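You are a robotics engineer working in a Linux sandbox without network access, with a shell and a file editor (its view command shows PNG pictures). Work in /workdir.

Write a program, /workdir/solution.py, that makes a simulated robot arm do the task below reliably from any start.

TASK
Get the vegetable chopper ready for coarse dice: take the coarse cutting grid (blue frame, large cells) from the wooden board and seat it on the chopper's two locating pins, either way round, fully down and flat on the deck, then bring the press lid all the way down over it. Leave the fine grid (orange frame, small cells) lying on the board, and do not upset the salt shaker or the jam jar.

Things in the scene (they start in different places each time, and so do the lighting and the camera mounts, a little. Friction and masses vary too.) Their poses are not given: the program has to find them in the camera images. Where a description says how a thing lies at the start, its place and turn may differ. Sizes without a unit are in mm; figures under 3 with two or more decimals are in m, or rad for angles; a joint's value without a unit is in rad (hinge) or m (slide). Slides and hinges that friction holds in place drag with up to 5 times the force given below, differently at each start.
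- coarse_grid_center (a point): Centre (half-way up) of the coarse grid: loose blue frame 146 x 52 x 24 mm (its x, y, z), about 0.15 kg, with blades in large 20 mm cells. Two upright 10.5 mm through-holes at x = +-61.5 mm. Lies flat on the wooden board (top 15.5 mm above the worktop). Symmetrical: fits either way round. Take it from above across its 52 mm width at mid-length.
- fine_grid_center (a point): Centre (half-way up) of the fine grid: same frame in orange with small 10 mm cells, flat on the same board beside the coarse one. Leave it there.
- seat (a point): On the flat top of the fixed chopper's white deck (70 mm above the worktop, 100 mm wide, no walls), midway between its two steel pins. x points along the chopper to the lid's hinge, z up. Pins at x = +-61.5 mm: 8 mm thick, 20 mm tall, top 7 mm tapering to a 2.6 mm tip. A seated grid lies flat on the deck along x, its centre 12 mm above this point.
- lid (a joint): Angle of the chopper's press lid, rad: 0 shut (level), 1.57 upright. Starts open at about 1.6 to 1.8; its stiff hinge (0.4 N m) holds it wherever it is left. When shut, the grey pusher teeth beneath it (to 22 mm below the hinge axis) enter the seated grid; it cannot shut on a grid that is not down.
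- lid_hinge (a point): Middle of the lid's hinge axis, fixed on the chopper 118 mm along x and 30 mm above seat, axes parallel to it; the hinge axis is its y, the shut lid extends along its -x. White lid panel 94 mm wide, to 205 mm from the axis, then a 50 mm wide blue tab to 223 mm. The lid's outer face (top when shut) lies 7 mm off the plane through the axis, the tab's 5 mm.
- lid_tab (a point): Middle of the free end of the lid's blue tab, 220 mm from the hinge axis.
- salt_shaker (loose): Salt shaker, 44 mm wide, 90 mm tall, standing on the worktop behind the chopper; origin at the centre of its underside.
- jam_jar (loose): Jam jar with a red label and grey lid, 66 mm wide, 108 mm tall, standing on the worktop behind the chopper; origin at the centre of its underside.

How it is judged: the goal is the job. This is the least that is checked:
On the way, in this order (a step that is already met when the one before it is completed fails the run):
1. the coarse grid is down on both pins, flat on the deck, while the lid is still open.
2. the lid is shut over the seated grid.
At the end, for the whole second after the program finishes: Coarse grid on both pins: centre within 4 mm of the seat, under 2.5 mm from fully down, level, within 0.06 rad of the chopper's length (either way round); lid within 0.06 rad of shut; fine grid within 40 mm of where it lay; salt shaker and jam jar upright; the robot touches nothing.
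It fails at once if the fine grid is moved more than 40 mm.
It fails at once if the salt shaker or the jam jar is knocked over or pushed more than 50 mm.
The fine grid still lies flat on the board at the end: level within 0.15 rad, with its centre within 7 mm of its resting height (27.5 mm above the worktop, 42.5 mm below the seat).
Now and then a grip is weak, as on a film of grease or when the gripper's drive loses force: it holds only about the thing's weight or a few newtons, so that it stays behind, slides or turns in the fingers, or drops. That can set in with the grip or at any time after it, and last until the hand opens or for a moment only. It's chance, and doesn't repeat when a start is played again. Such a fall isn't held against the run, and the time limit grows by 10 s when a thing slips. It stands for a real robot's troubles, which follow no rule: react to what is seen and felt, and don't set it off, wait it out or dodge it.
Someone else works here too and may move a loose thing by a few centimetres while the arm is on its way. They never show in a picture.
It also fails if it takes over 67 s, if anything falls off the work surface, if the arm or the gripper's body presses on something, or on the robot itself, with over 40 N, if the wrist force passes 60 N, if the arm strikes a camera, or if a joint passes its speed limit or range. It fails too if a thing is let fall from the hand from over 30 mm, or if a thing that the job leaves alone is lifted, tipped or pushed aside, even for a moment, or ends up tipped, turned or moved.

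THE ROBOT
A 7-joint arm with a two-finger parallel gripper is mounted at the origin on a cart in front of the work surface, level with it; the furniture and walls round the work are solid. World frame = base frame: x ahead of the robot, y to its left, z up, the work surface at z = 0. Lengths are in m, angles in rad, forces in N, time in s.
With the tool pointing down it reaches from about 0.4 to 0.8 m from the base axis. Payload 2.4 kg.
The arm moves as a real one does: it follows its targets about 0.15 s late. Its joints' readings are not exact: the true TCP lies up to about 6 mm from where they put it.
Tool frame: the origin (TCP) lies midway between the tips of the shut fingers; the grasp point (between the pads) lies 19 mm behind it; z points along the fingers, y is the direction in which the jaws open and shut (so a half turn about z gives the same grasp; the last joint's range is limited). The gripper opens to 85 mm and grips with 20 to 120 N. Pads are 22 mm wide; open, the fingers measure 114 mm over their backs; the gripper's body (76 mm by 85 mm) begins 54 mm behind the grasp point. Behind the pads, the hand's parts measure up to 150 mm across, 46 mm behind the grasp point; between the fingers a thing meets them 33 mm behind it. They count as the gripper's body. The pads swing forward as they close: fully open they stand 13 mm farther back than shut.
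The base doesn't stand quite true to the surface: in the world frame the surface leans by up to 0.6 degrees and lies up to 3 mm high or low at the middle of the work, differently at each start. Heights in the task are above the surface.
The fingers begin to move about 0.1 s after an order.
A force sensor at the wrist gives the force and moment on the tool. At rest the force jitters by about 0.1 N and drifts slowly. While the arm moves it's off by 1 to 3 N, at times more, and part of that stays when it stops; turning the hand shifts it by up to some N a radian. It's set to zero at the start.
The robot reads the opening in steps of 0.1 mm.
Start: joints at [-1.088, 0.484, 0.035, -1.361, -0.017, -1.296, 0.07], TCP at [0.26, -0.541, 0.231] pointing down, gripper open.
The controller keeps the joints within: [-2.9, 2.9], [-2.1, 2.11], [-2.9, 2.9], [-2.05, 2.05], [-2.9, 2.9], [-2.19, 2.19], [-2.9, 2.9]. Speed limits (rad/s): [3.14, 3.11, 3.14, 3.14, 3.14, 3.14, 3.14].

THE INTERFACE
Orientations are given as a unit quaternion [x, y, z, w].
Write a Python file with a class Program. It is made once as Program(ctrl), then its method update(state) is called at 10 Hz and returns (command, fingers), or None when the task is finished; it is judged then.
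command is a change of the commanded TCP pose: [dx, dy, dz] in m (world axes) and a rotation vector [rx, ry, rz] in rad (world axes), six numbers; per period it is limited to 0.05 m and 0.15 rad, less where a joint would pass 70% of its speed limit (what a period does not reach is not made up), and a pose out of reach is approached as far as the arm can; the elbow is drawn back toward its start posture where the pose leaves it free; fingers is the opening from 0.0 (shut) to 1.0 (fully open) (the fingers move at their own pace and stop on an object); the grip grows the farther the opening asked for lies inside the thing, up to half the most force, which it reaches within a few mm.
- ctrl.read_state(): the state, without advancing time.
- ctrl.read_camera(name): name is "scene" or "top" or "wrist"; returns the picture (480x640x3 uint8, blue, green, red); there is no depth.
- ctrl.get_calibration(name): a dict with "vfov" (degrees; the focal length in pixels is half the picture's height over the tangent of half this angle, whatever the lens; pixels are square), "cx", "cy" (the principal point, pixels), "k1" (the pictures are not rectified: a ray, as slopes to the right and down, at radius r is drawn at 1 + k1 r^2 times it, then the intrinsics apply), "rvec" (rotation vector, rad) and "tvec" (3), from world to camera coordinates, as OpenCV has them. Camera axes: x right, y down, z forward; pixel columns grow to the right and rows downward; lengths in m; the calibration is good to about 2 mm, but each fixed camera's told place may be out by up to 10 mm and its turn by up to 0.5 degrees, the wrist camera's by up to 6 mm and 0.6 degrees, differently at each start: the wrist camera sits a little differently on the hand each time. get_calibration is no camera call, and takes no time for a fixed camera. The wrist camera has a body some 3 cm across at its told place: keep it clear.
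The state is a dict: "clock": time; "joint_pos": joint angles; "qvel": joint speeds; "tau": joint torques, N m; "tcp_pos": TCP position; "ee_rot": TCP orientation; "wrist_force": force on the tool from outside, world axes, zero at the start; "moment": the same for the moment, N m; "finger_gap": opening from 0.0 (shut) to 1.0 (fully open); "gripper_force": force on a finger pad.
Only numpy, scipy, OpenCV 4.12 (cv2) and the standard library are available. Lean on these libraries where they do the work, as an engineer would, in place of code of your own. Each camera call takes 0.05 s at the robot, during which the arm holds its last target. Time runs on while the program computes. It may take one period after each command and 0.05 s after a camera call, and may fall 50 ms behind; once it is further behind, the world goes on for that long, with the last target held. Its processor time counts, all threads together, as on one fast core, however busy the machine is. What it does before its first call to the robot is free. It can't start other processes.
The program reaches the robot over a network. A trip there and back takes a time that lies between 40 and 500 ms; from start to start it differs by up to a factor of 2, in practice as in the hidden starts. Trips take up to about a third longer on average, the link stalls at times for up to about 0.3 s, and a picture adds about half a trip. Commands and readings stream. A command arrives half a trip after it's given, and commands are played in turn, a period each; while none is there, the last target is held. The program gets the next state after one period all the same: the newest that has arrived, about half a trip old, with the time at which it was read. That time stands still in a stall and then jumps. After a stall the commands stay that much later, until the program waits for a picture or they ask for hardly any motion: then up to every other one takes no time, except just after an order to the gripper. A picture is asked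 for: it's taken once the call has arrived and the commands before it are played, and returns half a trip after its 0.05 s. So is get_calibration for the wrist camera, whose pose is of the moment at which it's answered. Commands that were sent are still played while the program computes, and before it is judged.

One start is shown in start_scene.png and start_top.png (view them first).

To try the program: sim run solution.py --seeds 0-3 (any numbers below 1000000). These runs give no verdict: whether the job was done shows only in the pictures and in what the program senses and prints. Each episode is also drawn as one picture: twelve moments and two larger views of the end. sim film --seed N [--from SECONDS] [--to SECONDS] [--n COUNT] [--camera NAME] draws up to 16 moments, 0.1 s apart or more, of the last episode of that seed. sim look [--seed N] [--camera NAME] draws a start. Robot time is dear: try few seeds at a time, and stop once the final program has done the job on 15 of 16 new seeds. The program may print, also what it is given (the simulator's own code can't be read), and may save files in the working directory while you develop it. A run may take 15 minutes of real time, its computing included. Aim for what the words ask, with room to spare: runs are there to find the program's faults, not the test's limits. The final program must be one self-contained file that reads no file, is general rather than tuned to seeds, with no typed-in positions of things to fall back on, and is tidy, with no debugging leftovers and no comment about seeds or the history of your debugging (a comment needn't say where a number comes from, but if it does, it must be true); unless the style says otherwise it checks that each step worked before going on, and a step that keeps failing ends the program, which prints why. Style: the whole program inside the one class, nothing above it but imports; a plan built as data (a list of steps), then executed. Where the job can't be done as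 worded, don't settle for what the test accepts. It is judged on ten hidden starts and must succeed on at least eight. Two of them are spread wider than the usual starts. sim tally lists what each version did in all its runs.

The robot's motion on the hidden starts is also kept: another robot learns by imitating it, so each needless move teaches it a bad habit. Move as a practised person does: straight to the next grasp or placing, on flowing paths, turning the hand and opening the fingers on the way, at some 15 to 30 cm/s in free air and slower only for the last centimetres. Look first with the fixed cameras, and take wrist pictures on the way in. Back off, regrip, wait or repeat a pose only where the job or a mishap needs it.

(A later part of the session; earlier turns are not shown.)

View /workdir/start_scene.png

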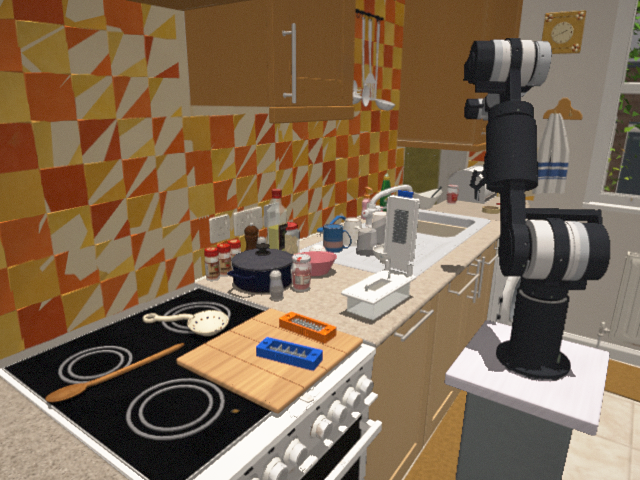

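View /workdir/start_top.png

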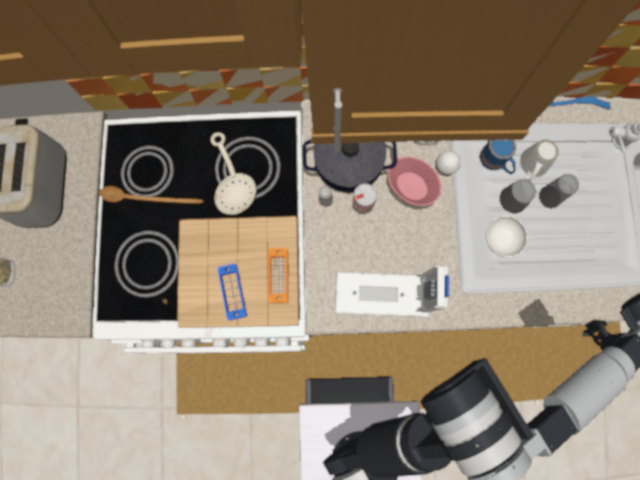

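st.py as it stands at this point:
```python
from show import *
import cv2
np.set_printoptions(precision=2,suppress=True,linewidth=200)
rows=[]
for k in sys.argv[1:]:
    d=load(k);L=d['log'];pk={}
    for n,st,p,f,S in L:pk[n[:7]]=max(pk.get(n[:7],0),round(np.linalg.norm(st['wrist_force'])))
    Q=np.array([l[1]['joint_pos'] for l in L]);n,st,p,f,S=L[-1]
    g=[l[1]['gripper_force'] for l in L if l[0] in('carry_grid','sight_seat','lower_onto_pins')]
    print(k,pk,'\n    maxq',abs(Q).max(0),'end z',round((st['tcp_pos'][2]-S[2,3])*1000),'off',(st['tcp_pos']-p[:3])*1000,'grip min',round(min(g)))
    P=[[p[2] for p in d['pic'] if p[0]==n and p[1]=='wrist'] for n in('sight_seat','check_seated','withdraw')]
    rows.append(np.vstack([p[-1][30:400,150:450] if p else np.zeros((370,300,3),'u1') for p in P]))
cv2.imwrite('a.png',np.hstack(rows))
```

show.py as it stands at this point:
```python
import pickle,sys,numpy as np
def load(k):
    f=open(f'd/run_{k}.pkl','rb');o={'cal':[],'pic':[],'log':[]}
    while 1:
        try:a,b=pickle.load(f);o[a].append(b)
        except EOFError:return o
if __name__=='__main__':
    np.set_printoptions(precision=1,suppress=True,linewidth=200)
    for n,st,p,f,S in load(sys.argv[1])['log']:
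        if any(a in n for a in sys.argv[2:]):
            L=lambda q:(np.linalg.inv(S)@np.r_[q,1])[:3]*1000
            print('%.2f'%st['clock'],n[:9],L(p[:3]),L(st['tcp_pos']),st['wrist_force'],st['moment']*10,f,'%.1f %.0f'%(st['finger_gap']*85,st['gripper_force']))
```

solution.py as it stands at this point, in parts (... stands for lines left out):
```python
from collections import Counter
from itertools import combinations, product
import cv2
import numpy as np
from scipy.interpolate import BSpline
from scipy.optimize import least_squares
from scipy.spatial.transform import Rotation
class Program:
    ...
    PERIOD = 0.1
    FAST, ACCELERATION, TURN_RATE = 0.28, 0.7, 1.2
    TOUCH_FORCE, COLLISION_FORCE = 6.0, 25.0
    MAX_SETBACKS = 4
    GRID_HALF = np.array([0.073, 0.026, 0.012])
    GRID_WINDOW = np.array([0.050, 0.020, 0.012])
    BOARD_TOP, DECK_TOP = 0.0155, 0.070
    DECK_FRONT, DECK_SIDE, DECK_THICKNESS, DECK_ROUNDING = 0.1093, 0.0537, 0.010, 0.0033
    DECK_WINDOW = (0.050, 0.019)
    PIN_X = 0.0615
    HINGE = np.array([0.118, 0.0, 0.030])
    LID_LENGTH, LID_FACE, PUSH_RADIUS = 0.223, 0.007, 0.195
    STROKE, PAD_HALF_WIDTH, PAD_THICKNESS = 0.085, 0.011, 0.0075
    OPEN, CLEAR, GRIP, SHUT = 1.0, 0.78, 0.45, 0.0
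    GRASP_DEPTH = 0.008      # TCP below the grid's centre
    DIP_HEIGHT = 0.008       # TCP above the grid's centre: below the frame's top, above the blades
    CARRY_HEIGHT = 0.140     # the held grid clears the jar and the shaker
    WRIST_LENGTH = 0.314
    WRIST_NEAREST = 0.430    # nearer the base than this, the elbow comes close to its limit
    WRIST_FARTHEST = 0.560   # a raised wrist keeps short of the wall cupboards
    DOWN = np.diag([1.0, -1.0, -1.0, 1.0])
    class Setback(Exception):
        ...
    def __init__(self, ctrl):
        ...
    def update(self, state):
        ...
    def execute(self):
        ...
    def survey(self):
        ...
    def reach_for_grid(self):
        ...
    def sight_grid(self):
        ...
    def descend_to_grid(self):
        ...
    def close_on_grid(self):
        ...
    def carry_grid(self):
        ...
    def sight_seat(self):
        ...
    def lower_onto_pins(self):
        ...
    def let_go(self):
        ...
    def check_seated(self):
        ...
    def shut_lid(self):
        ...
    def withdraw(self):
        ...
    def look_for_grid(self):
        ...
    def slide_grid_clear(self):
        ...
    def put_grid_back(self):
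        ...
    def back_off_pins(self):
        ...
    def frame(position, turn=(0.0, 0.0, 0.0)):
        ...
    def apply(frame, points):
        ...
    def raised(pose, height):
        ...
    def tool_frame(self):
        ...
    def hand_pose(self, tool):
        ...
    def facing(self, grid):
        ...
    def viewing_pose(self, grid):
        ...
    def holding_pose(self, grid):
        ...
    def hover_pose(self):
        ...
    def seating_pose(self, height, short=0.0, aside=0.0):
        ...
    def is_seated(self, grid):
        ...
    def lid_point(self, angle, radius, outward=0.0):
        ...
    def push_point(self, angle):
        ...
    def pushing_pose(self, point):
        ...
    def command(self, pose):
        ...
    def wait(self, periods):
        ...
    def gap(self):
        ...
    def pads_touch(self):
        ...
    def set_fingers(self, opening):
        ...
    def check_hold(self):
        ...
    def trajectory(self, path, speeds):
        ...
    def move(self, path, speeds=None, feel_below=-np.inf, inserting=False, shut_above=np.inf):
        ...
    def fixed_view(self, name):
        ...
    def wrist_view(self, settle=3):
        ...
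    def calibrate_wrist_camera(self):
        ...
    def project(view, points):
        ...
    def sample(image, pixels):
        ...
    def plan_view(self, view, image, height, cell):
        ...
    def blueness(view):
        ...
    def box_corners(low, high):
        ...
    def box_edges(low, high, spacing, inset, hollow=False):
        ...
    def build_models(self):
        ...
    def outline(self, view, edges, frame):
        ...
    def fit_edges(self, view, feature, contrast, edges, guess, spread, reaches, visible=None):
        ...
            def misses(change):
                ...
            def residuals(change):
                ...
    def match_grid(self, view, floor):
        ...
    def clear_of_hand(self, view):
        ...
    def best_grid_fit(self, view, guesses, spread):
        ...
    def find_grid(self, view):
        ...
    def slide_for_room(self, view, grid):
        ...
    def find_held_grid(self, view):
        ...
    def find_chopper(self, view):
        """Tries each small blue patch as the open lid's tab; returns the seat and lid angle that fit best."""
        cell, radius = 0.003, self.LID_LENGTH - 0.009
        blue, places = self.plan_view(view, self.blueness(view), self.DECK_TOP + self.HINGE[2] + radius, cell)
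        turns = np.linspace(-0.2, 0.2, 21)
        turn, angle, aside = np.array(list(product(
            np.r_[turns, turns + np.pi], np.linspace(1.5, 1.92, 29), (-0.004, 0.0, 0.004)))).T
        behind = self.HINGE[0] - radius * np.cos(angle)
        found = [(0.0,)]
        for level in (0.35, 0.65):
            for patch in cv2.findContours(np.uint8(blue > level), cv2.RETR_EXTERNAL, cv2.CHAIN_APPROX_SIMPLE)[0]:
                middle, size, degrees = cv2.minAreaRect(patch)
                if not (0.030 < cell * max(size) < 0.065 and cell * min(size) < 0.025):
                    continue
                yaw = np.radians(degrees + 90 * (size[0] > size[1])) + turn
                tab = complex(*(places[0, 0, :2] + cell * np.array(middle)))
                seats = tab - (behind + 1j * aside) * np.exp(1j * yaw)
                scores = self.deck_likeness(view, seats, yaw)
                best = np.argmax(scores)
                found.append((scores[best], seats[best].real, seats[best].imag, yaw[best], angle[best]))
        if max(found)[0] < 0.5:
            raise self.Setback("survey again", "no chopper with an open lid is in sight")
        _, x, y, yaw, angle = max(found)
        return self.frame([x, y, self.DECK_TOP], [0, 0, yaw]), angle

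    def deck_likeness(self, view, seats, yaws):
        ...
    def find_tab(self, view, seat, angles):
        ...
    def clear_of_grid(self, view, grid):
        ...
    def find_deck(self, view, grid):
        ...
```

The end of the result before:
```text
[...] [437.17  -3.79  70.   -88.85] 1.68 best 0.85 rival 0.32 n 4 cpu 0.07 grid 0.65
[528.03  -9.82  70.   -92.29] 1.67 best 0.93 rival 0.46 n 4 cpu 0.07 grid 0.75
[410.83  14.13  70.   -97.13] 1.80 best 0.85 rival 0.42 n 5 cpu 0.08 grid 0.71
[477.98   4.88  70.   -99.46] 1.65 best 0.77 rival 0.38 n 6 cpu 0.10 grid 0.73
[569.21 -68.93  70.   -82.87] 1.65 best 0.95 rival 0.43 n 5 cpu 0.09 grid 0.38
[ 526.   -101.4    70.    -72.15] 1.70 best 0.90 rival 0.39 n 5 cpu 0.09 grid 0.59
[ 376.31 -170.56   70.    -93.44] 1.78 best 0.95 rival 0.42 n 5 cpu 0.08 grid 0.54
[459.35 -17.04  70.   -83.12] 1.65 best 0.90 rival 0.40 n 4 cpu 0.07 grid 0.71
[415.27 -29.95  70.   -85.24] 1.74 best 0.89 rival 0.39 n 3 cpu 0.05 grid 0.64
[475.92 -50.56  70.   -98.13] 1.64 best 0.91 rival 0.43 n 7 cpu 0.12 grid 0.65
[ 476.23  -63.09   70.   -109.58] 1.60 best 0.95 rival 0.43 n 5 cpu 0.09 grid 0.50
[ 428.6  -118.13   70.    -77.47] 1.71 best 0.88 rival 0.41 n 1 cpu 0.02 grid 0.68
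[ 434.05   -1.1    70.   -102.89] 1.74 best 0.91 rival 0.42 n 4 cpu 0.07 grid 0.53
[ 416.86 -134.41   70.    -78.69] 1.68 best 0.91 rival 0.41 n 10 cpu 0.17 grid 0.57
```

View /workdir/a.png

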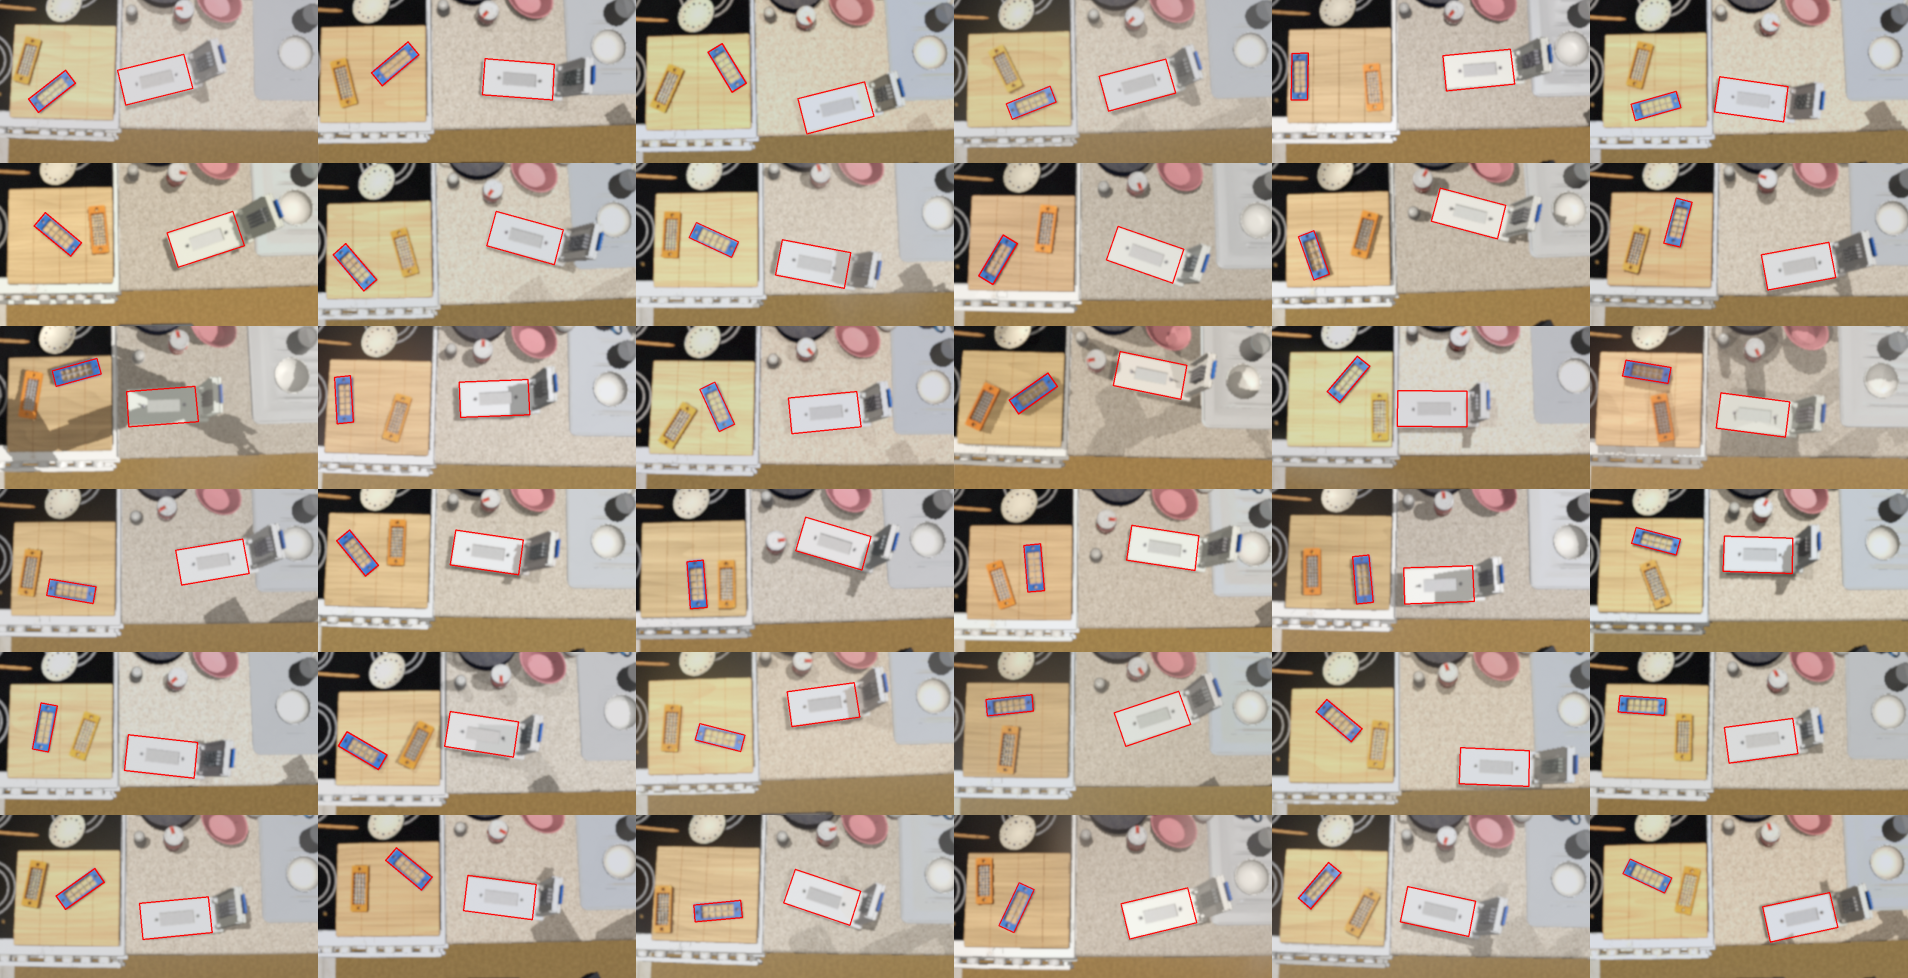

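```bash
cd /workdir; sed -i 's/if max(found)\[0\] < 0.5:/if max(found)[0] < 0.45:/' solution.py; cat solution.py hook.py > dev.py; sim run dev.py --seeds 1001,1007; python3 st.py 804286 887409; python3 show.py 804286 slide look; sim film --seed 1001 --from 5 --to 12 --n 12 --camera wrist
```

```text
seed 1001: ran (24.62 s, 0.72 s of it while the program computed)
  peaks (forces smoothed over 0.04 s; joint_speed as a share of its limit): {'wrist_N': 25.12, 'joint_speed': 0.21}; upsets: ['coarse_grid was moved 31 mm at 4.2 s']
  printed:
      0.0 survey other [-3.6  4.3 -1.   0.1 -0.  -0. ] 0.65 
    id 804286
      5.2 sight_grid grid [450.9 297.2  24.1 111.2  -0.3   0.2] 0.98 hand [ 36.5 -25.6 -64.4   1.2  -0.3   0.3]
      5.2 sight_grid grid [450.9 297.2  24.  111.1  -0.    0. ] 0.98 hand [ 36.6 -25.6 -64.5   1.1   0.    0. ]
    5.2 s, sight_grid: the fine grid lies where a finger has to go; make room.
      9.5 sight_grid grid [426.4 287.2  24.7 111.7   0.4   0.1] 0.98 hand [ 12.6   0.5 -59.6   0.6   0.5   0.1]
      9.5 sight_grid grid [426.4 287.2  25.  111.6   0.    0. ] 0.98 hand [ 12.6   0.5 -59.3   0.6   0.1   0. ]
      13.8 sight_seat grid [480.8 -58.2 125.9 103.1   0.6   0.3] 0.88 hand [1.1 0.1 7.4 0.2 0.7 0.3]
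      13.8 sight_seat deck [475.8 -57.7  65.6 -75.7   0.   -0.1] 0.98 change [-7.1 -1.1 -4.4  1.4  0.  -0.1] lid 1.67
      16.6 check_seated grid [476.  -57.9  77.8 104.3   0.5   0.4] 0.89 seat [  0.2   0.2  12.2 180.    0.5   0.3]
      tab 1.00 0.08
    The coarse grid is seated and the lid is shut.
seed 1007: ran (20.22 s, 0.64 s of it while the program computed)
  peaks (forces smoothed over 0.04 s; joint_speed as a share of its limit): {'wrist_N': 20.31, 'joint_speed': 0.25}; upsets: ['coarse_grid was moved 19 mm at 3.8 s']
  printed:
      0.0 survey other [ 3.4 -1.5 -0.8  0.6 -0.  -0. ] 0.63 
    id 887409
      5.0 sight_grid grid [514.2 303.6  21.2  64.5   0.5  -0.2] 0.99 hand [ 35.7  -3.3 -68.1  -0.5   0.6  -0.1]
      5.0 sight_grid grid [514.2 303.5  21.4  64.5   0.   -0. ] 0.99 hand [ 35.6  -3.3 -67.9  -0.5   0.1   0.1]
      9.5 sight_seat grid [429.2 -20.7 127.6  78.9   1.4   0. ] 0.93 hand [ 0.7 -0.1  8.1  0.3  1.5  0.1]
      9.5 sight_seat deck [ 422.3  -19.6   65.  -102.5   -0.1    0.1] 1.00 change [-4.  -1.3 -5.  -1.2 -0.1  0.1] lid 1.71
      12.3 check_seated grid [422.6 -19.6  78.1  77.7   0.9   0.2] 0.94 seat [  -0.     0.3   13.1 -179.8    0.9    0.3]
      tab 1.00 0.06
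    The coarse grid is seated and the lid is shut.
seed 1001 drawn, picture: /workdir/pics/film_38_1001.png
seed 1007 drawn, picture: /workdir/pics/film_38_1007.png
2 run
804286 {'reach_f': 3, 'sight_g': 1, 'slide_g': 2, 'look_fo': 1, 'descend': 1, 'close_o': 1, 'carry_g': 7, 'sight_s': 2, 'lower_o': 11, 'let_go': 22, 'shut_li': 8, 'withdra': 25, 'end': 1} 
    maxq [1.09 0.58 0.45 1.91 0.19 1.51 2.21] end z 73 off [ -0.08  -0.79 -23.21] grip min 62
887409 {'reach_f': 2, 'sight_g': 1, 'descend': 2, 'close_o': 1, 'carry_g': 3, 'sight_s': 2, 'lower_o': 7, 'let_go': 21, 'shut_li': 7, 'withdra': 20, 'end': 1} 
    maxq [1.09 0.69 0.45 2.03 0.22 1.5  1.78] end z 92 off [ 0.05 -0.65 -4.68] grip min 64
4.81 slide_gri [-322.7   34.3   16. ] [-319.6   31.7   24.1] [-0.  -0.5 -0.9] [ 0.  -0.1 -0. ] 0.0 84.9 0
5.43 slide_gri [-330.6   38.6   11.6] [-319.6   32.8   18. ] [ 0.3 -0.6 -0.2] [-0.1 -0.   0. ] 0.0 84.9 0
5.54 slide_gri [-339.7   43.5    6.1] [-319.9   33.    17.8] [-0.3 -0.6 -0.1] [-0.2  0.  -0. ] 0.0 83.6 0
5.65 slide_gri [-348.2   48.1    0.2] [-322.2   34.7   16.5] [ 0.1 -1.4  0.7] [-0.4  0.   0. ] 0.0 69.4 0
5.73 slide_gri [-355.5   52.    -6.4] [-327.2   37.5   13.8] [-0.5 -1.2  0.4] [-0.4  0.   0. ] 0.0 57.5 0
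5.85 slide_gri [-358.7   53.8  -13.3] [-337.5   42.4    7.8] [-1.1 -0.6 -0.1] [-0.1 -0.   0. ] 0.0 39.8 0
5.95 slide_gri [-358.7   53.8  -20.2] [-346.1   46.8    1.6] [-0.4 -0.4 -0.2] [-0. -0.  0.] 0.0 24.1 0
6.02 slide_gri [-358.7   53.8  -25.2] [-351.1   49.4   -2.6] [ 0.2 -0.4 -0. ] [ 0.1 -0.2 -0. ] 0.0 13.5 0
6.02 slide_gri [-358.7   53.8  -28.6] [-351.1   49.4   -2.6] [ 0.2 -0.4 -0. ] [ 0.1 -0.2 -0. ] 0.0 13.5 0
6.24 slide_gri [-358.7   53.8  -31.1] [-357.9   53.3  -16.9] [ 0.4 -0.5 -0.6] [ 0.  -0.1  0.1] 0.0 0.0 0
6.34 slide_gri [-358.7   53.8  -32.9] [-357.6   53.4  -19.6] [ 0.2 -0.6 -0.2] [-0.1 -0.1  0.1] 0.0 0.0 0
6.45 slide_gri [-358.7   53.8  -34.3] [-358.2   54.   -21.4] [-0.1 -0.9  0.1] [-0.1 -0.1 -0. ] 0.0 0.0 0
6.54 slide_gri [-358.7   53.8  -35.5] [-358.1   54.2  -24.7] [ 0.  -0.9  0.3] [-0.1 -0.1 -0. ] 0.0 0.0 0
6.54 slide_gri [-358.7   53.8  -36.5] [-358.1   54.2  -24.7] [ 0.  -0.9  0.3] [-0.1 -0.1 -0. ] 0.0 0.0 0
6.74 slide_gri [-358.7   53.8  -37.4] [-358.1   53.8  -30.8] [ 0.  -1.   0.1] [-0.1 -0.   0. ] 0.0 0.0 0
6.84 slide_gri [-358.7   53.8  -38. ] [-358.3   53.8  -32.6] [ 0.1 -0.4 -0.2] [-0. -0. -0.] 0.0 0.0 0
6.95 slide_gri [-358.3   50.7  -38. ] [-358.3   53.8  -34.1] [ 0.2 -0.6 -0.1] [-0.1 -0.   0.1] 0.0 0.0 0
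7.04 slide_gri [-357.6   45.8  -38. ] [-358.4   53.8  -35.2] [-0.2 -0.6  0. ] [-0.1  0.  -0. ] 0.0 0.0 0
7.14 slide_gri [-356.8   40.9  -38. ] [-358.4   53.8  -36.2] [-0.1 -0.5  0.1] [-0.1 -0.   0. ] 0.0 0.0 0
7.24 slide_gri [-356.1   36.1  -38. ] [-358.3   53.8  -37. ] [-0.  -0.7  0.1] [-0.1 -0.1  0. ] 0.0 0.0 0
7.35 slide_gri [-355.4   31.2  -38. ] [-358.5   53.4  -37.4] [ 0.2 -0.7  0.3] [-0.  -0.3  0. ] 0.0 0.0 0
7.43 slide_gri [-354.7   26.3  -38. ] [-358.2   50.9  -38.1] [ 0.7 -0.9 -0.1] [ 0.  -0.2  0. ] 0.0 0.0 0
7.54 slide_gri [-354.    21.5  -38. ] [-357.2   45.1  -38.3] [ 0.4 -0.6 -0.2] [ 0.5 -1.9 -0.1] 0.0 -0.0 1
7.65 slide_gri [-353.3   16.7  -38. ] [-356.4   39.9  -37.9] [-0.3 -0.6  0.3] [-0.1  0.   0. ] 0.0 0.0 0
7.75 slide_gri [-353.2   15.7  -37.2] [-355.7   35.1  -37.7] [ 0.6 -0.4 -0.5] [ 0.1 -0.7  0.1] 0.0 -0.0 0
7.85 slide_gri [-353.2   15.7  -31.5] [-355.    30.2  -37.6] [ 0.3 -0.2 -0.1] [ 0.1 -0.8 -0. ] 0.0 -0.0 0
7.93 slide_gri [-353.2   15.7  -23.4] [-354.4   26.2  -37.6] [ 0.3 -0.3  0.3] [ 0.2 -0.8  0. ] 0.0 -0.0 0
8.05 slide_gri [-353.2   15.7  -13.4] [-353.6   20.6  -37.6] [ 0.8 -0.3  0.2] [ 0.2 -0.8  0.1] 0.0 -0.0 0
8.13 slide_gri [-353.2   15.7   -1.5] [-353.    17.3  -37.4] [ 0.2 -0.7 -0.5] [ 0.  -0.4  0. ] 0.0 -0.0 0
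8.24 slide_gri [-353.2   15.7    8.5] [-352.9   16.   -35.3] [ 0.4 -0.7 -1. ] [ 0.3 -0.9  0. ] 0.0 -0.0 0
8.33 slide_gri [-353.2   15.7   12. ] [-352.3   14.5  -30.8] [-0.2 -1.  -0.2] [-0.2  0.1 -0. ] 0.0 -0.0 0
8.44 look_for_ [-352.1   17.1   13. ] [-352.4   15.   -21.5] [ 0.1 -0.4 -0.8] [-0.1 -0.1  0. ] 1.0 0.0 0
8.55 look_for_ [-348.3   22.5   13.8] [-352.7   15.6   -9.9] [ 0.5 -0.8 -0.4] [-0.1 -0.1  0. ] 1.0 0.0 0
8.65 look_for_ [-344.4   27.9   14. ] [-352.8   16.     1.2] [ 0.1 -0.3  0.2] [-0.2 -0.   0. ] 1.0 0.0 0
8.74 look_for_ [-343.1   29.8   14. ] [-353.1   16.4    8.7] [-0.4 -0.5  0.6] [-0.1 -0.1  0. ] 1.0 0.0 0
picture: /workdir/pics/part_0_1001.png
```

View /workdir/pics/part_0_1001.png

```bash
cd /workdir; python3 - <<'E'
from show import *
for k in (887409,788574):
    L=load(k)['log'];m={}
    for n,st,p,f,S in L:m[n]=max(m.get(n,0),round(abs(st['joint_pos'][3]),3).item())
    print(m)
E
sed -n '/--- motion/,$p' solution.py; awk 'length>120' solution.py
```

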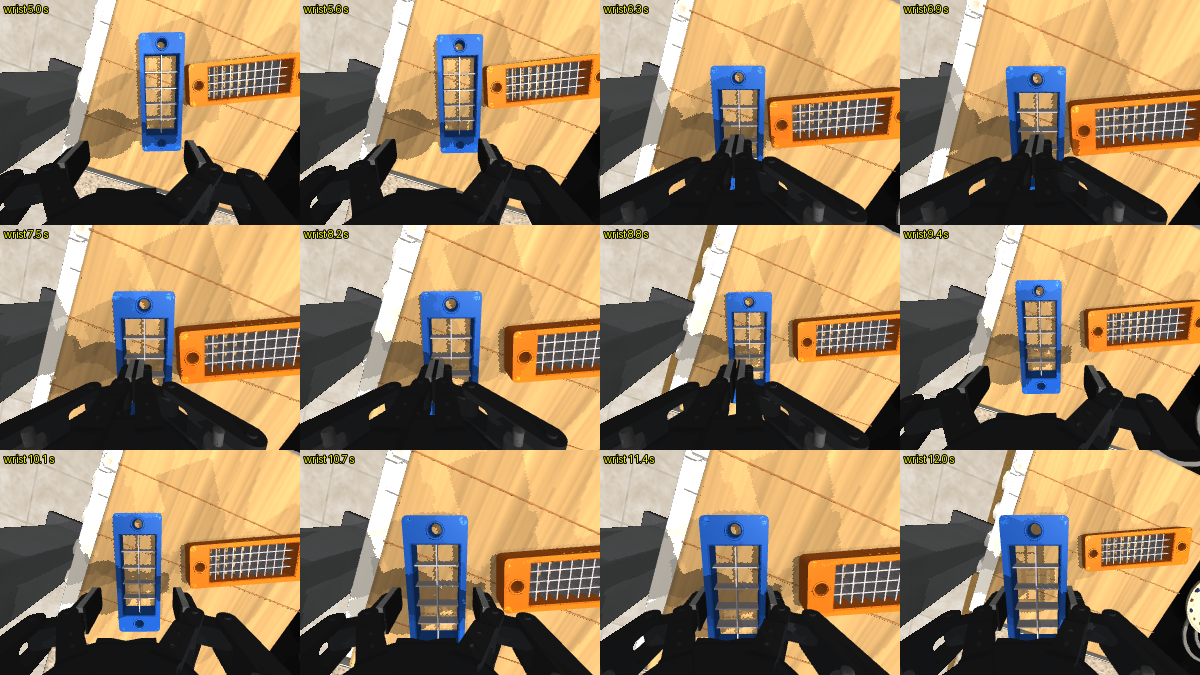

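```text
{'reach_for_grid': 1.711, 'sight_grid': 1.72, 'descend_to_grid': 1.719, 'close_on_grid': 1.627, 'carry_grid': 1.954, 'sight_seat': 1.98, 'lower_onto_pins': 2.027, 'let_go': 2.027, 'shut_lid': 2.027, 'withdraw': 1.974, 'end': 1.915}
{'reach_for_grid': 1.688, 'sight_grid': 1.665, 'descend_to_grid': 1.668, 'close_on_grid': 1.595, 'carry_grid': 1.94, 'let_go': 2.014, 'look_for_grid': 1.656, 'sight_seat': 1.978, 'lower_onto_pins': 2.014, 'shut_lid': 2.015, 'withdraw': 1.998, 'end': 1.948}
    # -------------------------------------------------------------- motion

    def command(self, pose):
        turn = Rotation.from_euler("ZYX", pose[3:]) * Rotation.from_euler("ZYX", self.pose[3:]).inv()
        change = np.r_[pose[:3] - self.pose[:3], turn.as_rotvec()]
        self.pose = pose
        return change, self.fingers

    def wait(self, periods):
        for _ in range(periods):
            yield self.command(self.pose)

    def gap(self):
        return self.state["finger_gap"] * self.STROKE

    def pads_touch(self):
        return self.state["gripper_force"] > 0.3

    def set_fingers(self, opening):
        """Orders an opening and waits until the fingers reach it or stop on something."""
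        self.fingers = opening
        first = self.gap()
        for _ in range(15):
            gap, clock = self.gap(), self.state["clock"]
            yield from self.wait(1)
            stopped = self.state["clock"] > clock and abs(self.gap() - gap) < 0.0005 < abs(gap - first) / 4
            gripping = opening == self.GRIP and self.state["gripper_force"] > 40.0
            if stopped or gripping or abs(self.gap() - opening * self.STROKE) < 0.004:
                return

    def check_hold(self):
        """Notices a lost grid, and expects it under the place where the pads last felt it."""
        if not self.holding:
            return
        if self.gap() < 2 * self.GRID_HALF[1] - 0.007:
            self.grid = self.frame([*self.last_felt[:2], self.pick_place[2, 3]], [0, 0, self.pose[3]])
            raise self.Setback("fetch again", "the grid slipped out of the fingers")
        if self.pads_touch():
            self.last_felt = self.state["tcp_pos"]

    def trajectory(self, path, speeds):
        """One pose a period along a spline that rounds the path's corners."""
        points = np.c_[[self.pose, *path], [speeds[0], *speeds]]
        degree = min(2, len(path))
        knots = np.r_[[0] * degree, np.linspace(0, 1, len(points) - degree + 1), [1] * degree]
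        curve = BSpline(knots, points, degree)(np.linspace(0, 1, 40 * len(path)))
        steps = np.diff(curve[:, :6], axis=0)
        lengths = 1e-9 + np.maximum(np.linalg.norm(steps[:, :3], axis=1),
                                    np.linalg.norm(steps[:, 3:], axis=1) * self.FAST / self.TURN_RATE)
        bend = np.linalg.norm(np.diff(steps[:, :3] / lengths[:, None], axis=0), axis=1) / lengths[1:]
        squared = np.r_[0, np.minimum(curve[1:-1, 6] ** 2, self.ACCELERATION / (bend + 1e-9)), 0]
        gain = 2 * self.ACCELERATION * np.r_[0, np.cumsum(lengths)]
        squared = np.minimum.accumulate(squared - gain) + gain
        squared = np.minimum.accumulate((squared + gain)[::-1])[::-1] - gain
        speed = np.sqrt(np.maximum(squared, 1e-12))
        times = np.r_[0, np.cumsum(2 * lengths / (speed[1:] + speed[:-1]))]
        ticks = np.linspace(0, times[-1], int(np.ceil(times[-1] / self.PERIOD)) + 1)[1:]
        return np.array([np.interp(ticks, times, column) for column in curve[:, :6].T]).T

    def move(self, path, speeds=None, feel_below=-np.inf, inserting=False, shut_above=np.inf):
        """Follows a path; stops and returns True if something is in the way.

        Below the height feel_below a light touch from underneath is enough to stop it.
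        An inserting move gives way to sideways forces and stops if the pads lose the grid.
        Above the height shut_above the fingers shut.
        """
        rest = self.state["wrist_force"]
        give = np.zeros(6)
        for pose in self.trajectory(path, speeds or [self.FAST] * len(path)):
            self.check_hold()
            force = self.state["wrist_force"]
            if self.state["tcp_pos"][2] > feel_below:
                rest = force
            felt, advance = force - rest, (pose + give - self.pose)[:3]
            opposed = -force @ advance > self.COLLISION_FORCE * np.linalg.norm(advance)
            if opposed or felt[2] > self.TOUCH_FORCE or (inserting and not self.pads_touch()):
                yield self.command(self.hand_pose(self.tool_frame()))
                return True
            if inserting:
                give[:2] += np.clip(3e-5 * (felt[:2] - np.clip(felt[:2], -2, 2)), -5e-4, 5e-4)
            if pose[2] > shut_above:
                self.fingers = self.SHUT
            yield self.command(pose + give)
        return False

    # ------------------------------------------------------------- cameras

    def fixed_view(self, name):
        """A picture with its lens and the camera's frame, for a camera that is at rest."""
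        image = self.ctrl.read_camera(name)
        told = self.ctrl.get_calibration(name)
        return {
            "image": image.astype(np.float32),
            "focal": image.shape[0] / 2 / np.tan(np.radians(told["vfov"]) / 2),
            "centre": np.array([told["cx"], told["cy"]]),
            "k1": told["k1"],
            "camera": np.linalg.inv(self.frame(told["tvec"], told["rvec"])),
        }

    def wrist_view(self, settle=3):
        yield from self.wait(settle)
        image = self.ctrl.read_camera("wrist")
        self.state = self.ctrl.read_state()
        return {**self.wrist, "image": image.astype(np.float32), "camera": self.tool_frame() @ self.wrist["camera"]}

    def calibrate_wrist_camera(self):
        """The wrist view in the tool frame, its mount corrected by where the open pads appear."""
        view = self.fixed_view("wrist")
        view["camera"] = np.linalg.inv(self.tool_frame()) @ view["camera"]
        darkness = -np.log(view["image"][..., 2] + 30)
        tool, support = self.fit_edges(view, darkness, 0.12, self.pad_edges, np.eye(4),
                                       [0.004, 0.004, 0.004, 1e-4, 1e-4, 0.006], (24, 10, 4, 3))
        if support > 0.4:
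            view["camera"] = np.linalg.inv(tool) @ view["camera"]
        return view

    @staticmethod
    def project(view, points):
        local = (points - view["camera"][:3, 3]) @ view["camera"][:3, :3]
        slopes = np.clip(local[..., :2] / np.maximum(local[..., 2:], 1e-3), -1.0, 1.0)
        squared = slopes[..., :1] ** 2 + slopes[..., 1:] ** 2
        return slopes * (1 + view["k1"] * squared) * view["focal"] + view["centre"]

    @staticmethod
    def sample(image, pixels):
        return cv2.remap(image, pixels.astype(np.float32), None, cv2.INTER_LINEAR)

    def plan_view(self, view, image, height, cell):
        """The image redrawn on a level plane over the arm's reach, and each cell's place."""
        x, y = np.meshgrid(np.arange(0.27, 0.85, cell), np.arange(-0.40, 0.65, cell))
        places = np.dstack([x, y, np.full_like(x, height)])
        return self.sample(image, self.project(view, places)), places

    @staticmethod
    def blueness(view):
        blue, red = view["image"][..., 0], view["image"][..., 2]
        return np.clip(((blue - red) / (blue + red + 20) - 0.04) / 0.3, 0, 1)

    # --------------------------------------------------------- edge models

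    @staticmethod
    def box_corners(low, high):
        return np.array(list(product(*zip(low, high))))

    @staticmethod
    def box_edges(low, high, spacing, inset, hollow=False):
        """Rows of (point, direction, normal, normal) along a box's edges or an upright shaft's rims."""
        axes, rows = np.eye(3), []
        for (a, b), sign_a, sign_b in product(combinations(range(3), 2), (-1, 1), (-1, 1)):
            along = 3 - a - b
            span = high[along] - low[along] - 2 * inset
            if span <= 0 or (hollow and along == 2):
                continue
            for place in low[along] + inset + np.linspace(0, span, int(span / spacing) + 2):
                point = (axes[a] * (high if sign_a > 0 else low) + axes[b] * (high if sign_b > 0 else low)
                         + axes[along] * place)
                rows.append([point, axes[along], axes[a] * (-sign_a if hollow else sign_a), axes[b] * sign_b])
        return np.array(rows)

    def build_models(self):
        self.grid_edges = np.vstack([self.box_edges(-self.GRID_HALF, self.GRID_HALF, 0.004, 0.006),
                                     self.box_edges(-self.GRID_WINDOW, self.GRID_WINDOW, 0.004, 0.004, True)])
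        length, width = self.DECK_WINDOW
        outline = self.box_edges([-self.DECK_FRONT, -self.DECK_SIDE, -self.DECK_THICKNESS],
                                 [self.PIN_X, self.DECK_SIDE, -self.DECK_ROUNDING], 0.004, 0.006)
        window = self.box_edges([-length, -width, -self.DECK_THICKNESS], [length, width, 0], 0.004, 0.004, True)
        self.deck_edges = np.vstack([outline[outline[:, 0, 0] < self.PIN_X], window])
        inner, outer = self.STROKE / 2, self.STROKE / 2 + self.PAD_THICKNESS
        pads = np.vstack([self.box_edges([-self.PAD_HALF_WIDTH, low, -0.050], [self.PAD_HALF_WIDTH, high, -0.013],
                                         0.001, 0.0015) for low, high in ((inner, outer), (-outer, -inner))])
        x, _, z = pads[:, 0].T
        self.pad_edges = pads[z > np.where(x > 0, -0.022, -0.030)]

    def outline(self, view, edges, frame):
        """The model's edges that part a seen face from a hidden one."""
        sight = self.apply(np.linalg.inv(frame), view["camera"][:3, 3]) - edges[:, 0]
        return edges[(sight * edges[:, 2]).sum(1) * (sight * edges[:, 3]).sum(1) < 0]

    def fit_edges(self, view, feature, contrast, edges, guess, spread, reaches, visible=None):
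        """Fits a model's outline to a picture; returns its frame and the share of the outline found.

        A one-channel feature must fall outwards across the outline; one with more need only change.
        The spread is the guess's uncertainty in its own axes; reaches are search ranges in pixels.
        """
        change, frame, support = np.zeros(6), guess, 0.0
        for reach in reaches:
            points, along, first, second = self.outline(view, edges, frame).transpose(1, 0, 2)
            pixels, ahead, outside = self.project(
                view, self.apply(frame, [points, points + 1e-3 * along, points + 1e-3 * (first + second)]))
            tangent = (ahead - pixels) / (np.linalg.norm(ahead - pixels, axis=1, keepdims=True) + 1e-9)
            normal = tangent[:, ::-1] * [1, -1]
            normal *= np.sign(((outside - pixels) * normal).sum(1, keepdims=True))
            offsets = np.arange(-reach - 1.5, reach + 1.6, 0.5)
            lines = pixels[:, None] + normal[:, None] * offsets[:, None]
            profile = np.mean([self.sample(feature, lines + k * tangent[:, None]) for k in range(-3, 4)], axis=0)
            fall = (profile[:, :-6] + profile[:, 1:-5] + profile[:, 2:-4]
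                    - profile[:, 4:-2] - profile[:, 5:-1] - profile[:, 6:]) / 3
            strength = fall if fall.ndim == 2 else np.linalg.norm(fall, axis=2)
            seen = np.ones(len(points), bool)
            if visible is not None:
                seen = self.sample(visible, pixels[None])[0] > 0.99
            offsets = offsets[3:-3]
            found = seen & (strength.max(1) > contrast)
            if found.sum() < 12:
                return frame, 0.0
            best = np.argmax(strength * (1 - 0.2 * np.abs(offsets) / max(reach, 10)), axis=1)
            targets = (pixels + normal * offsets[best, None])[found]
            points, normal = points[found], normal[found]

            def misses(change):
                moved = self.apply(guess @ self.frame(change[:3], change[3:]), points)
                return ((self.project(view, moved) - targets) * normal).sum(1)

            def residuals(change):
                miss = misses(change) / max(0.6, reach / 5)
                return np.r_[np.sign(miss) * np.sqrt(np.log1p(miss ** 2)), change / spread]

            change = least_squares(residuals, change, x_scale=spread, method="lm", ftol=1e-4, max_nfev=100).x
            frame = guess @ self.frame(change[:3], change[3:])
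            support = (np.abs(misses(change)) < 1.5).sum() / seen.sum()
        return frame, support

    # ------------------------------------------------------ finding things

    def match_grid(self, view, floor):
        """Searches for a grid lying flat at a given height; returns the match and its frame."""
        cell = 0.003
        blue, places = self.plan_view(view, self.blueness(view), floor + 0.02, cell)
        x, y = np.meshgrid(*[np.arange(-28, 29) * cell] * 2)
        matches = []
        for yaw in np.radians(np.arange(0, 180, 5)):
            local = np.abs(np.dstack([x * np.cos(yaw) + y * np.sin(yaw), y * np.cos(yaw) - x * np.sin(yaw)]))
            solid = (local < self.GRID_HALF[:2]).all(2) & (local > self.GRID_WINDOW[:2] - 0.001).any(2)
            near = (local < self.GRID_HALF[:2] + 0.01).all(2)
            template = (1.5 * solid - 0.5 * near) / solid.sum()
            scores = cv2.filter2D(blue, -1, template.astype(np.float32), borderType=cv2.BORDER_CONSTANT)
            _, score, _, (column, row) = cv2.minMaxLoc(scores)
            matches.append((score, *places[row, column, :2], yaw))
        score, x, y, yaw = max(matches)
        return score, self.frame([x, y, floor + self.GRID_HALF[2]], [0, 0, yaw])

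    def clear_of_hand(self, view):
        """A mask of the picture without the black parts of the hand."""
        dark = cv2.blur(view["image"], (3, 3)).max(2) < 38
        dark = (dark & (cv2.blur(self.blueness(view), (3, 3)) < 0.4)).astype(np.uint8)
        dark = cv2.morphologyEx(dark, cv2.MORPH_OPEN, np.ones((5, 5)))
        return 1 - cv2.dilate(dark, np.ones((9, 9))).astype(np.float32)

    def best_grid_fit(self, view, guesses, spread):
        blue, visible = self.blueness(view), self.clear_of_hand(view)
        best, best_support = None, 0.5
        for guess in guesses:
            grid, support = self.fit_edges(view, blue, 0.3, self.grid_edges, guess, spread, (22, 10, 4, 2), visible)
            if support > best_support:
                best, best_support = grid, support
            if best_support > 0.72:
                break
        return best

    def find_grid(self, view):
        """Fits the grid lying on the board or, after a fall, on the deck, on the worktop or aslant."""
        rests = ((self.BOARD_TOP, [0.0]), (self.DECK_TOP + 0.01, [0.0]), (0.0, [0.0]), (0.035, [0.45, -0.45]))
        matches = ((self.match_grid(view, floor)[1], slants) for floor, slants in rests)
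        guesses = (flat @ self.frame([0, 0, 0], [0, slant, 0]) for flat, slants in matches for slant in slants)
        grid = self.best_grid_fit(view, guesses, [0.01, 0.01, 0.01, 0.05, 0.1, 0.1])
        if grid is None:
            for name in ("wrist", "top", "scene"):
                match, seen = self.match_grid(view if name == "wrist" else self.fixed_view(name), self.BOARD_TOP)
                if match > 0.3:
                    self.grid = seen
                    break
            raise self.Setback("look again", "no grid that can be grasped lies under the hand")
        if grid[2, 2] > np.cos(0.07):
            level = self.frame(grid[:3, 3], [0, 0, np.arctan2(grid[1, 0], grid[0, 0])])
            refit = self.best_grid_fit(view, [level], [0.01, 0.01, 0.01, 1e-4, 1e-4, 0.1])
            return level if refit is None else refit
        return grid

    def slide_for_room(self, view, grid):
        """How far along its y a grid on the board must move for the fingers to miss the fine grid."""
        if grid[2, 2] < np.cos(0.07) or grid[2, 3] > self.BOARD_TOP + 2 * self.GRID_HALF[2]:
            return 0.0
        blue, _, red = cv2.split(cv2.blur(view["image"], (3, 3)))
        orange = cv2.morphologyEx(np.uint8((red - blue) / (red + blue + 20) > 0.42), cv2.MORPH_OPEN, np.ones((7, 7)))
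        for patch in cv2.findContours(orange, cv2.RETR_EXTERNAL, cv2.CHAIN_APPROX_SIMPLE)[0]:
            cv2.fillConvexPoly(orange, cv2.convexHull(patch), int(cv2.contourArea(patch) > 400))
        room = 0.050
        beside = np.arange(self.GRID_HALF[1], room, 0.001)
        x, y = np.meshgrid(np.linspace(-0.017, 0.017, 18), np.r_[-beside, beside])
        columns = [self.apply(grid, np.dstack([x, y, np.full_like(x, z)])) for z in (0.010, -0.006)]
        taken = y[np.all([self.sample(orange, self.project(view, points)) for points in columns], axis=0)]
        if taken.size < 4:
            return 0.0
        nearest = taken[np.argmin(np.abs(taken))]
        return nearest - np.sign(nearest) * (room + 0.008)

    def find_held_grid(self, view):
        expected = self.tool_frame() @ self.in_hand
        guesses = (expected @ self.frame([0, 0, -sag], [0, pitch, 0])
                   for pitch, sag in product((0, 0.15, -0.15, 0.35, -0.35, 0.6, -0.6), (0, 0.01)))
        grid = self.best_grid_fit(view, guesses, [0.01, 0.003, 0.01, 0.005, 0.2, 0.02])
        if grid is None:
            self.grid = expected
            raise self.Setback("regrip" if self.holding else "fetch again", "the grid is not where it was gripped")
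        return grid

    def find_chopper(self, view):
        """Tries each small blue patch as the open lid's tab; returns the seat and lid angle that fit best."""
        cell, radius = 0.003, self.LID_LENGTH - 0.009
        blue, places = self.plan_view(view, self.blueness(view), self.DECK_TOP + self.HINGE[2] + radius, cell)
        turns = np.linspace(-0.2, 0.2, 21)
        turn, angle, aside = np.array(list(product(
            np.r_[turns, turns + np.pi], np.linspace(1.5, 1.92, 29), (-0.004, 0.0, 0.004)))).T
        behind = self.HINGE[0] - radius * np.cos(angle)
        found = [(0.0,)]
        for level in (0.35, 0.65):
            for patch in cv2.findContours(np.uint8(blue > level), cv2.RETR_EXTERNAL, cv2.CHAIN_APPROX_SIMPLE)[0]:
                middle, size, degrees = cv2.minAreaRect(patch)
                if not (0.030 < cell * max(size) < 0.065 and cell * min(size) < 0.025):
                    continue
                yaw = np.radians(degrees + 90 * (size[0] > size[1])) + turn
                tab = complex(*(places[0, 0, :2] + cell * np.array(middle)))
                seats = tab - (behind + 1j * aside) * np.exp(1j * yaw)
                scores = self.deck_likeness(view, seats, yaw)
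                best = np.argmax(scores)
                found.append((scores[best], seats[best].real, seats[best].imag, yaw[best], angle[best]))
        if max(found)[0] < 0.45:
            raise self.Setback("survey again", "no chopper with an open lid is in sight")
        _, x, y, yaw, angle = max(found)
        return self.frame([x, y, self.DECK_TOP], [0, 0, yaw]), angle

    def deck_likeness(self, view, seats, yaws):
        """Scores trial seats (x + iy), up to 1, for a bright plain deck with its window and two dark pins."""
        step, (length, width) = 0.004, self.DECK_WINDOW
        run, signs = np.linspace(-0.8, 0.8, 7), (-1, 1)
        rim = [(-self.DECK_FRONT + 1j * self.DECK_SIDE * k, -step) for k in run]
        rim += [(0.09 * k - 0.025 + 1j * sign * self.DECK_SIDE, 1j * sign * step) for k in run for sign in signs]
        window = [(length * k + 1j * sign * width, -1j * sign * step) for k in run[::2] for sign in signs]
        window += [(sign * length + 1j * width * k, -sign * step) for k in run[1::2] for sign in signs]
        pins = [(sign * self.PIN_X + 1.2j * side * step, -1.2j * side * step) for sign in signs for side in signs]
        plain = [(0.07 * k - 0.03 + 0.036j * sign, 2j * step) for k in run[::2] for sign in signs]
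        middle, across = np.array(rim + window + pins + plain).T
        points = seats[:, None] + np.exp(1j * yaws)[:, None] * np.r_[middle - across, middle + across]
        pixels = self.project(view, np.dstack([points.real, points.imag, np.full(points.shape, self.DECK_TOP)]))
        bright, dark = np.hsplit(self.sample(np.log(view["image"][..., 0] + 10), pixels), 2)
        rim, window, pins, plain = np.hsplit(np.tanh((bright - dark) / 0.1),
                                             np.cumsum([len(rim), len(window), len(pins)]))
        return 0.5 * rim.mean(1) + 0.2 * np.abs(window).mean(1) + 0.3 * pins.mean(1) - 0.4 * np.abs(plain).mean(1)

    def find_tab(self, view, seat, angles):
        """How blue the lid's tab appears at the best of these lid angles, and that angle."""
        across = np.outer(np.linspace(-0.02, 0.02, 7), [0, 1, 0])
        tabs = [np.vstack([self.lid_point(angle, radius) + across for radius in (0.210, 0.216, 0.222)])
                for angle in angles]
        blue = self.sample(self.blueness(view), self.project(view, self.apply(seat, tabs))).mean(1)
        return blue.max(), np.median(angles[blue >= 0.95 * blue.max()])

    def clear_of_grid(self, view, grid):
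        """A mask of the picture without the hand, the held grid's frame and its blades."""
        hidden = (cv2.blur(self.blueness(view), (3, 3)) > 0.5).astype(np.uint8)
        length, width, half = self.GRID_WINDOW
        boxes = [([x - 0.001, -width, -half], [x + 0.001, width, 0.005]) for x in (-0.03, -0.01, 0.01, 0.03)]
        boxes.append(([-length, -0.001, -half], [length, 0.001, 0.005]))
        boxes += [([-0.014, side * 0.026, -0.008], [0.014, side * 0.045, 0.04]) for side in (-1, 1)]
        for low, high in boxes:
            corners = self.project(view, self.apply(grid, self.box_corners(low, high)))
            cv2.fillConvexPoly(hidden, cv2.convexHull(np.int32(np.round(corners))), 1)
        return self.clear_of_hand(view) * (1 - cv2.dilate(hidden, np.ones((9, 9))))

    def find_deck(self, view, grid):
        """Refines the seat from the deck's outline and window, as seen past the held grid.

        An edge shows as a change of colour and, round the outside, as the start of the
        worktop's speckle; the speckle tells the true outline from shading on the rounded rim.
        Returns the seat and whether a fair length of both of the deck's sides was in view.
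        """
        visible = self.clear_of_grid(view, grid)
        blue, green, red = cv2.split(np.log(view["image"] + 15))
        colour = cv2.merge([0.2 * green, blue - red, green - red])
        evidence = []
        for across, smoothing in (((1, 0), (3, 11)), ((0, 1), (11, 3))):
            change = np.linalg.norm(cv2.Sobel(cv2.blur(colour, smoothing), -1, *across), axis=2)
            speckle = np.minimum(np.abs(cv2.Sobel(green, -1, *across[::-1])) / 0.2, 1.0)
            onset = cv2.Sobel(cv2.blur(speckle, smoothing), -1, *across, ksize=5) / 16
            evidence.append(cv2.merge([np.tanh(change / 0.2) - 0.3, onset]) * visible[..., None])
        searches = [  # (axis the edges run along, trial shifts in x, y, z and yaw)
            (1, np.linspace(-0.028, 0.028, 57), [0], [0], np.linspace(-0.045, 0.045, 7)),
            (0, [0], np.linspace(-0.028, 0.028, 57), np.linspace(-0.012, 0.012, 9), np.linspace(-0.06, 0.06, 9)),
            (0, [0], np.linspace(-0.002, 0.002, 9), np.linspace(-0.004, 0.004, 9), np.linspace(-0.015, 0.015, 7)),
            (1, np.linspace(-0.028, 0.028, 113), [0], [0], [0]),
        ]
        seat = self.seat
        for axis, *shifts in searches:
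            edges = self.outline(view, self.deck_edges, seat)
            points = edges[edges[:, 1, axis] > 0, 0]
            outwards = np.sign(points[:, 1 - axis]) * (np.abs(points[:, 1 - axis]) > self.DECK_WINDOW[1 - axis])
            trials = np.array(list(product(*shifts)))
            moved = points + trials[:, None, :3] + trials[:, None, 3:] * np.cross([0, 0, 1], points)
            seen = self.sample(evidence[axis], self.project(view, self.apply(seat, moved)))
            best = trials[np.argmax((seen[..., 0] + seen[..., 1] * outwards).sum(1))]
            seat = seat @ self.frame(best[:3], [0, 0, best[3]])
        seat, support = self.fit_edges(view, colour, 0.02, self.deck_edges, seat,
                                       [0.001, 0.001, 0.002, 0.005, 0.005, 0.01], (2, 2), visible)
        if support < 0.7:
            raise self.Setback("aim again", "the deck's outline is not clear")
        sides = [[[x, y, 0] for x in np.linspace(-0.1, 0.0, 26)] for y in (-self.DECK_SIDE, self.DECK_SIDE)]
        return seat, self.sample(visible, self.project(view, self.apply(seat, sides))).mean(1).min() > 0.35
```

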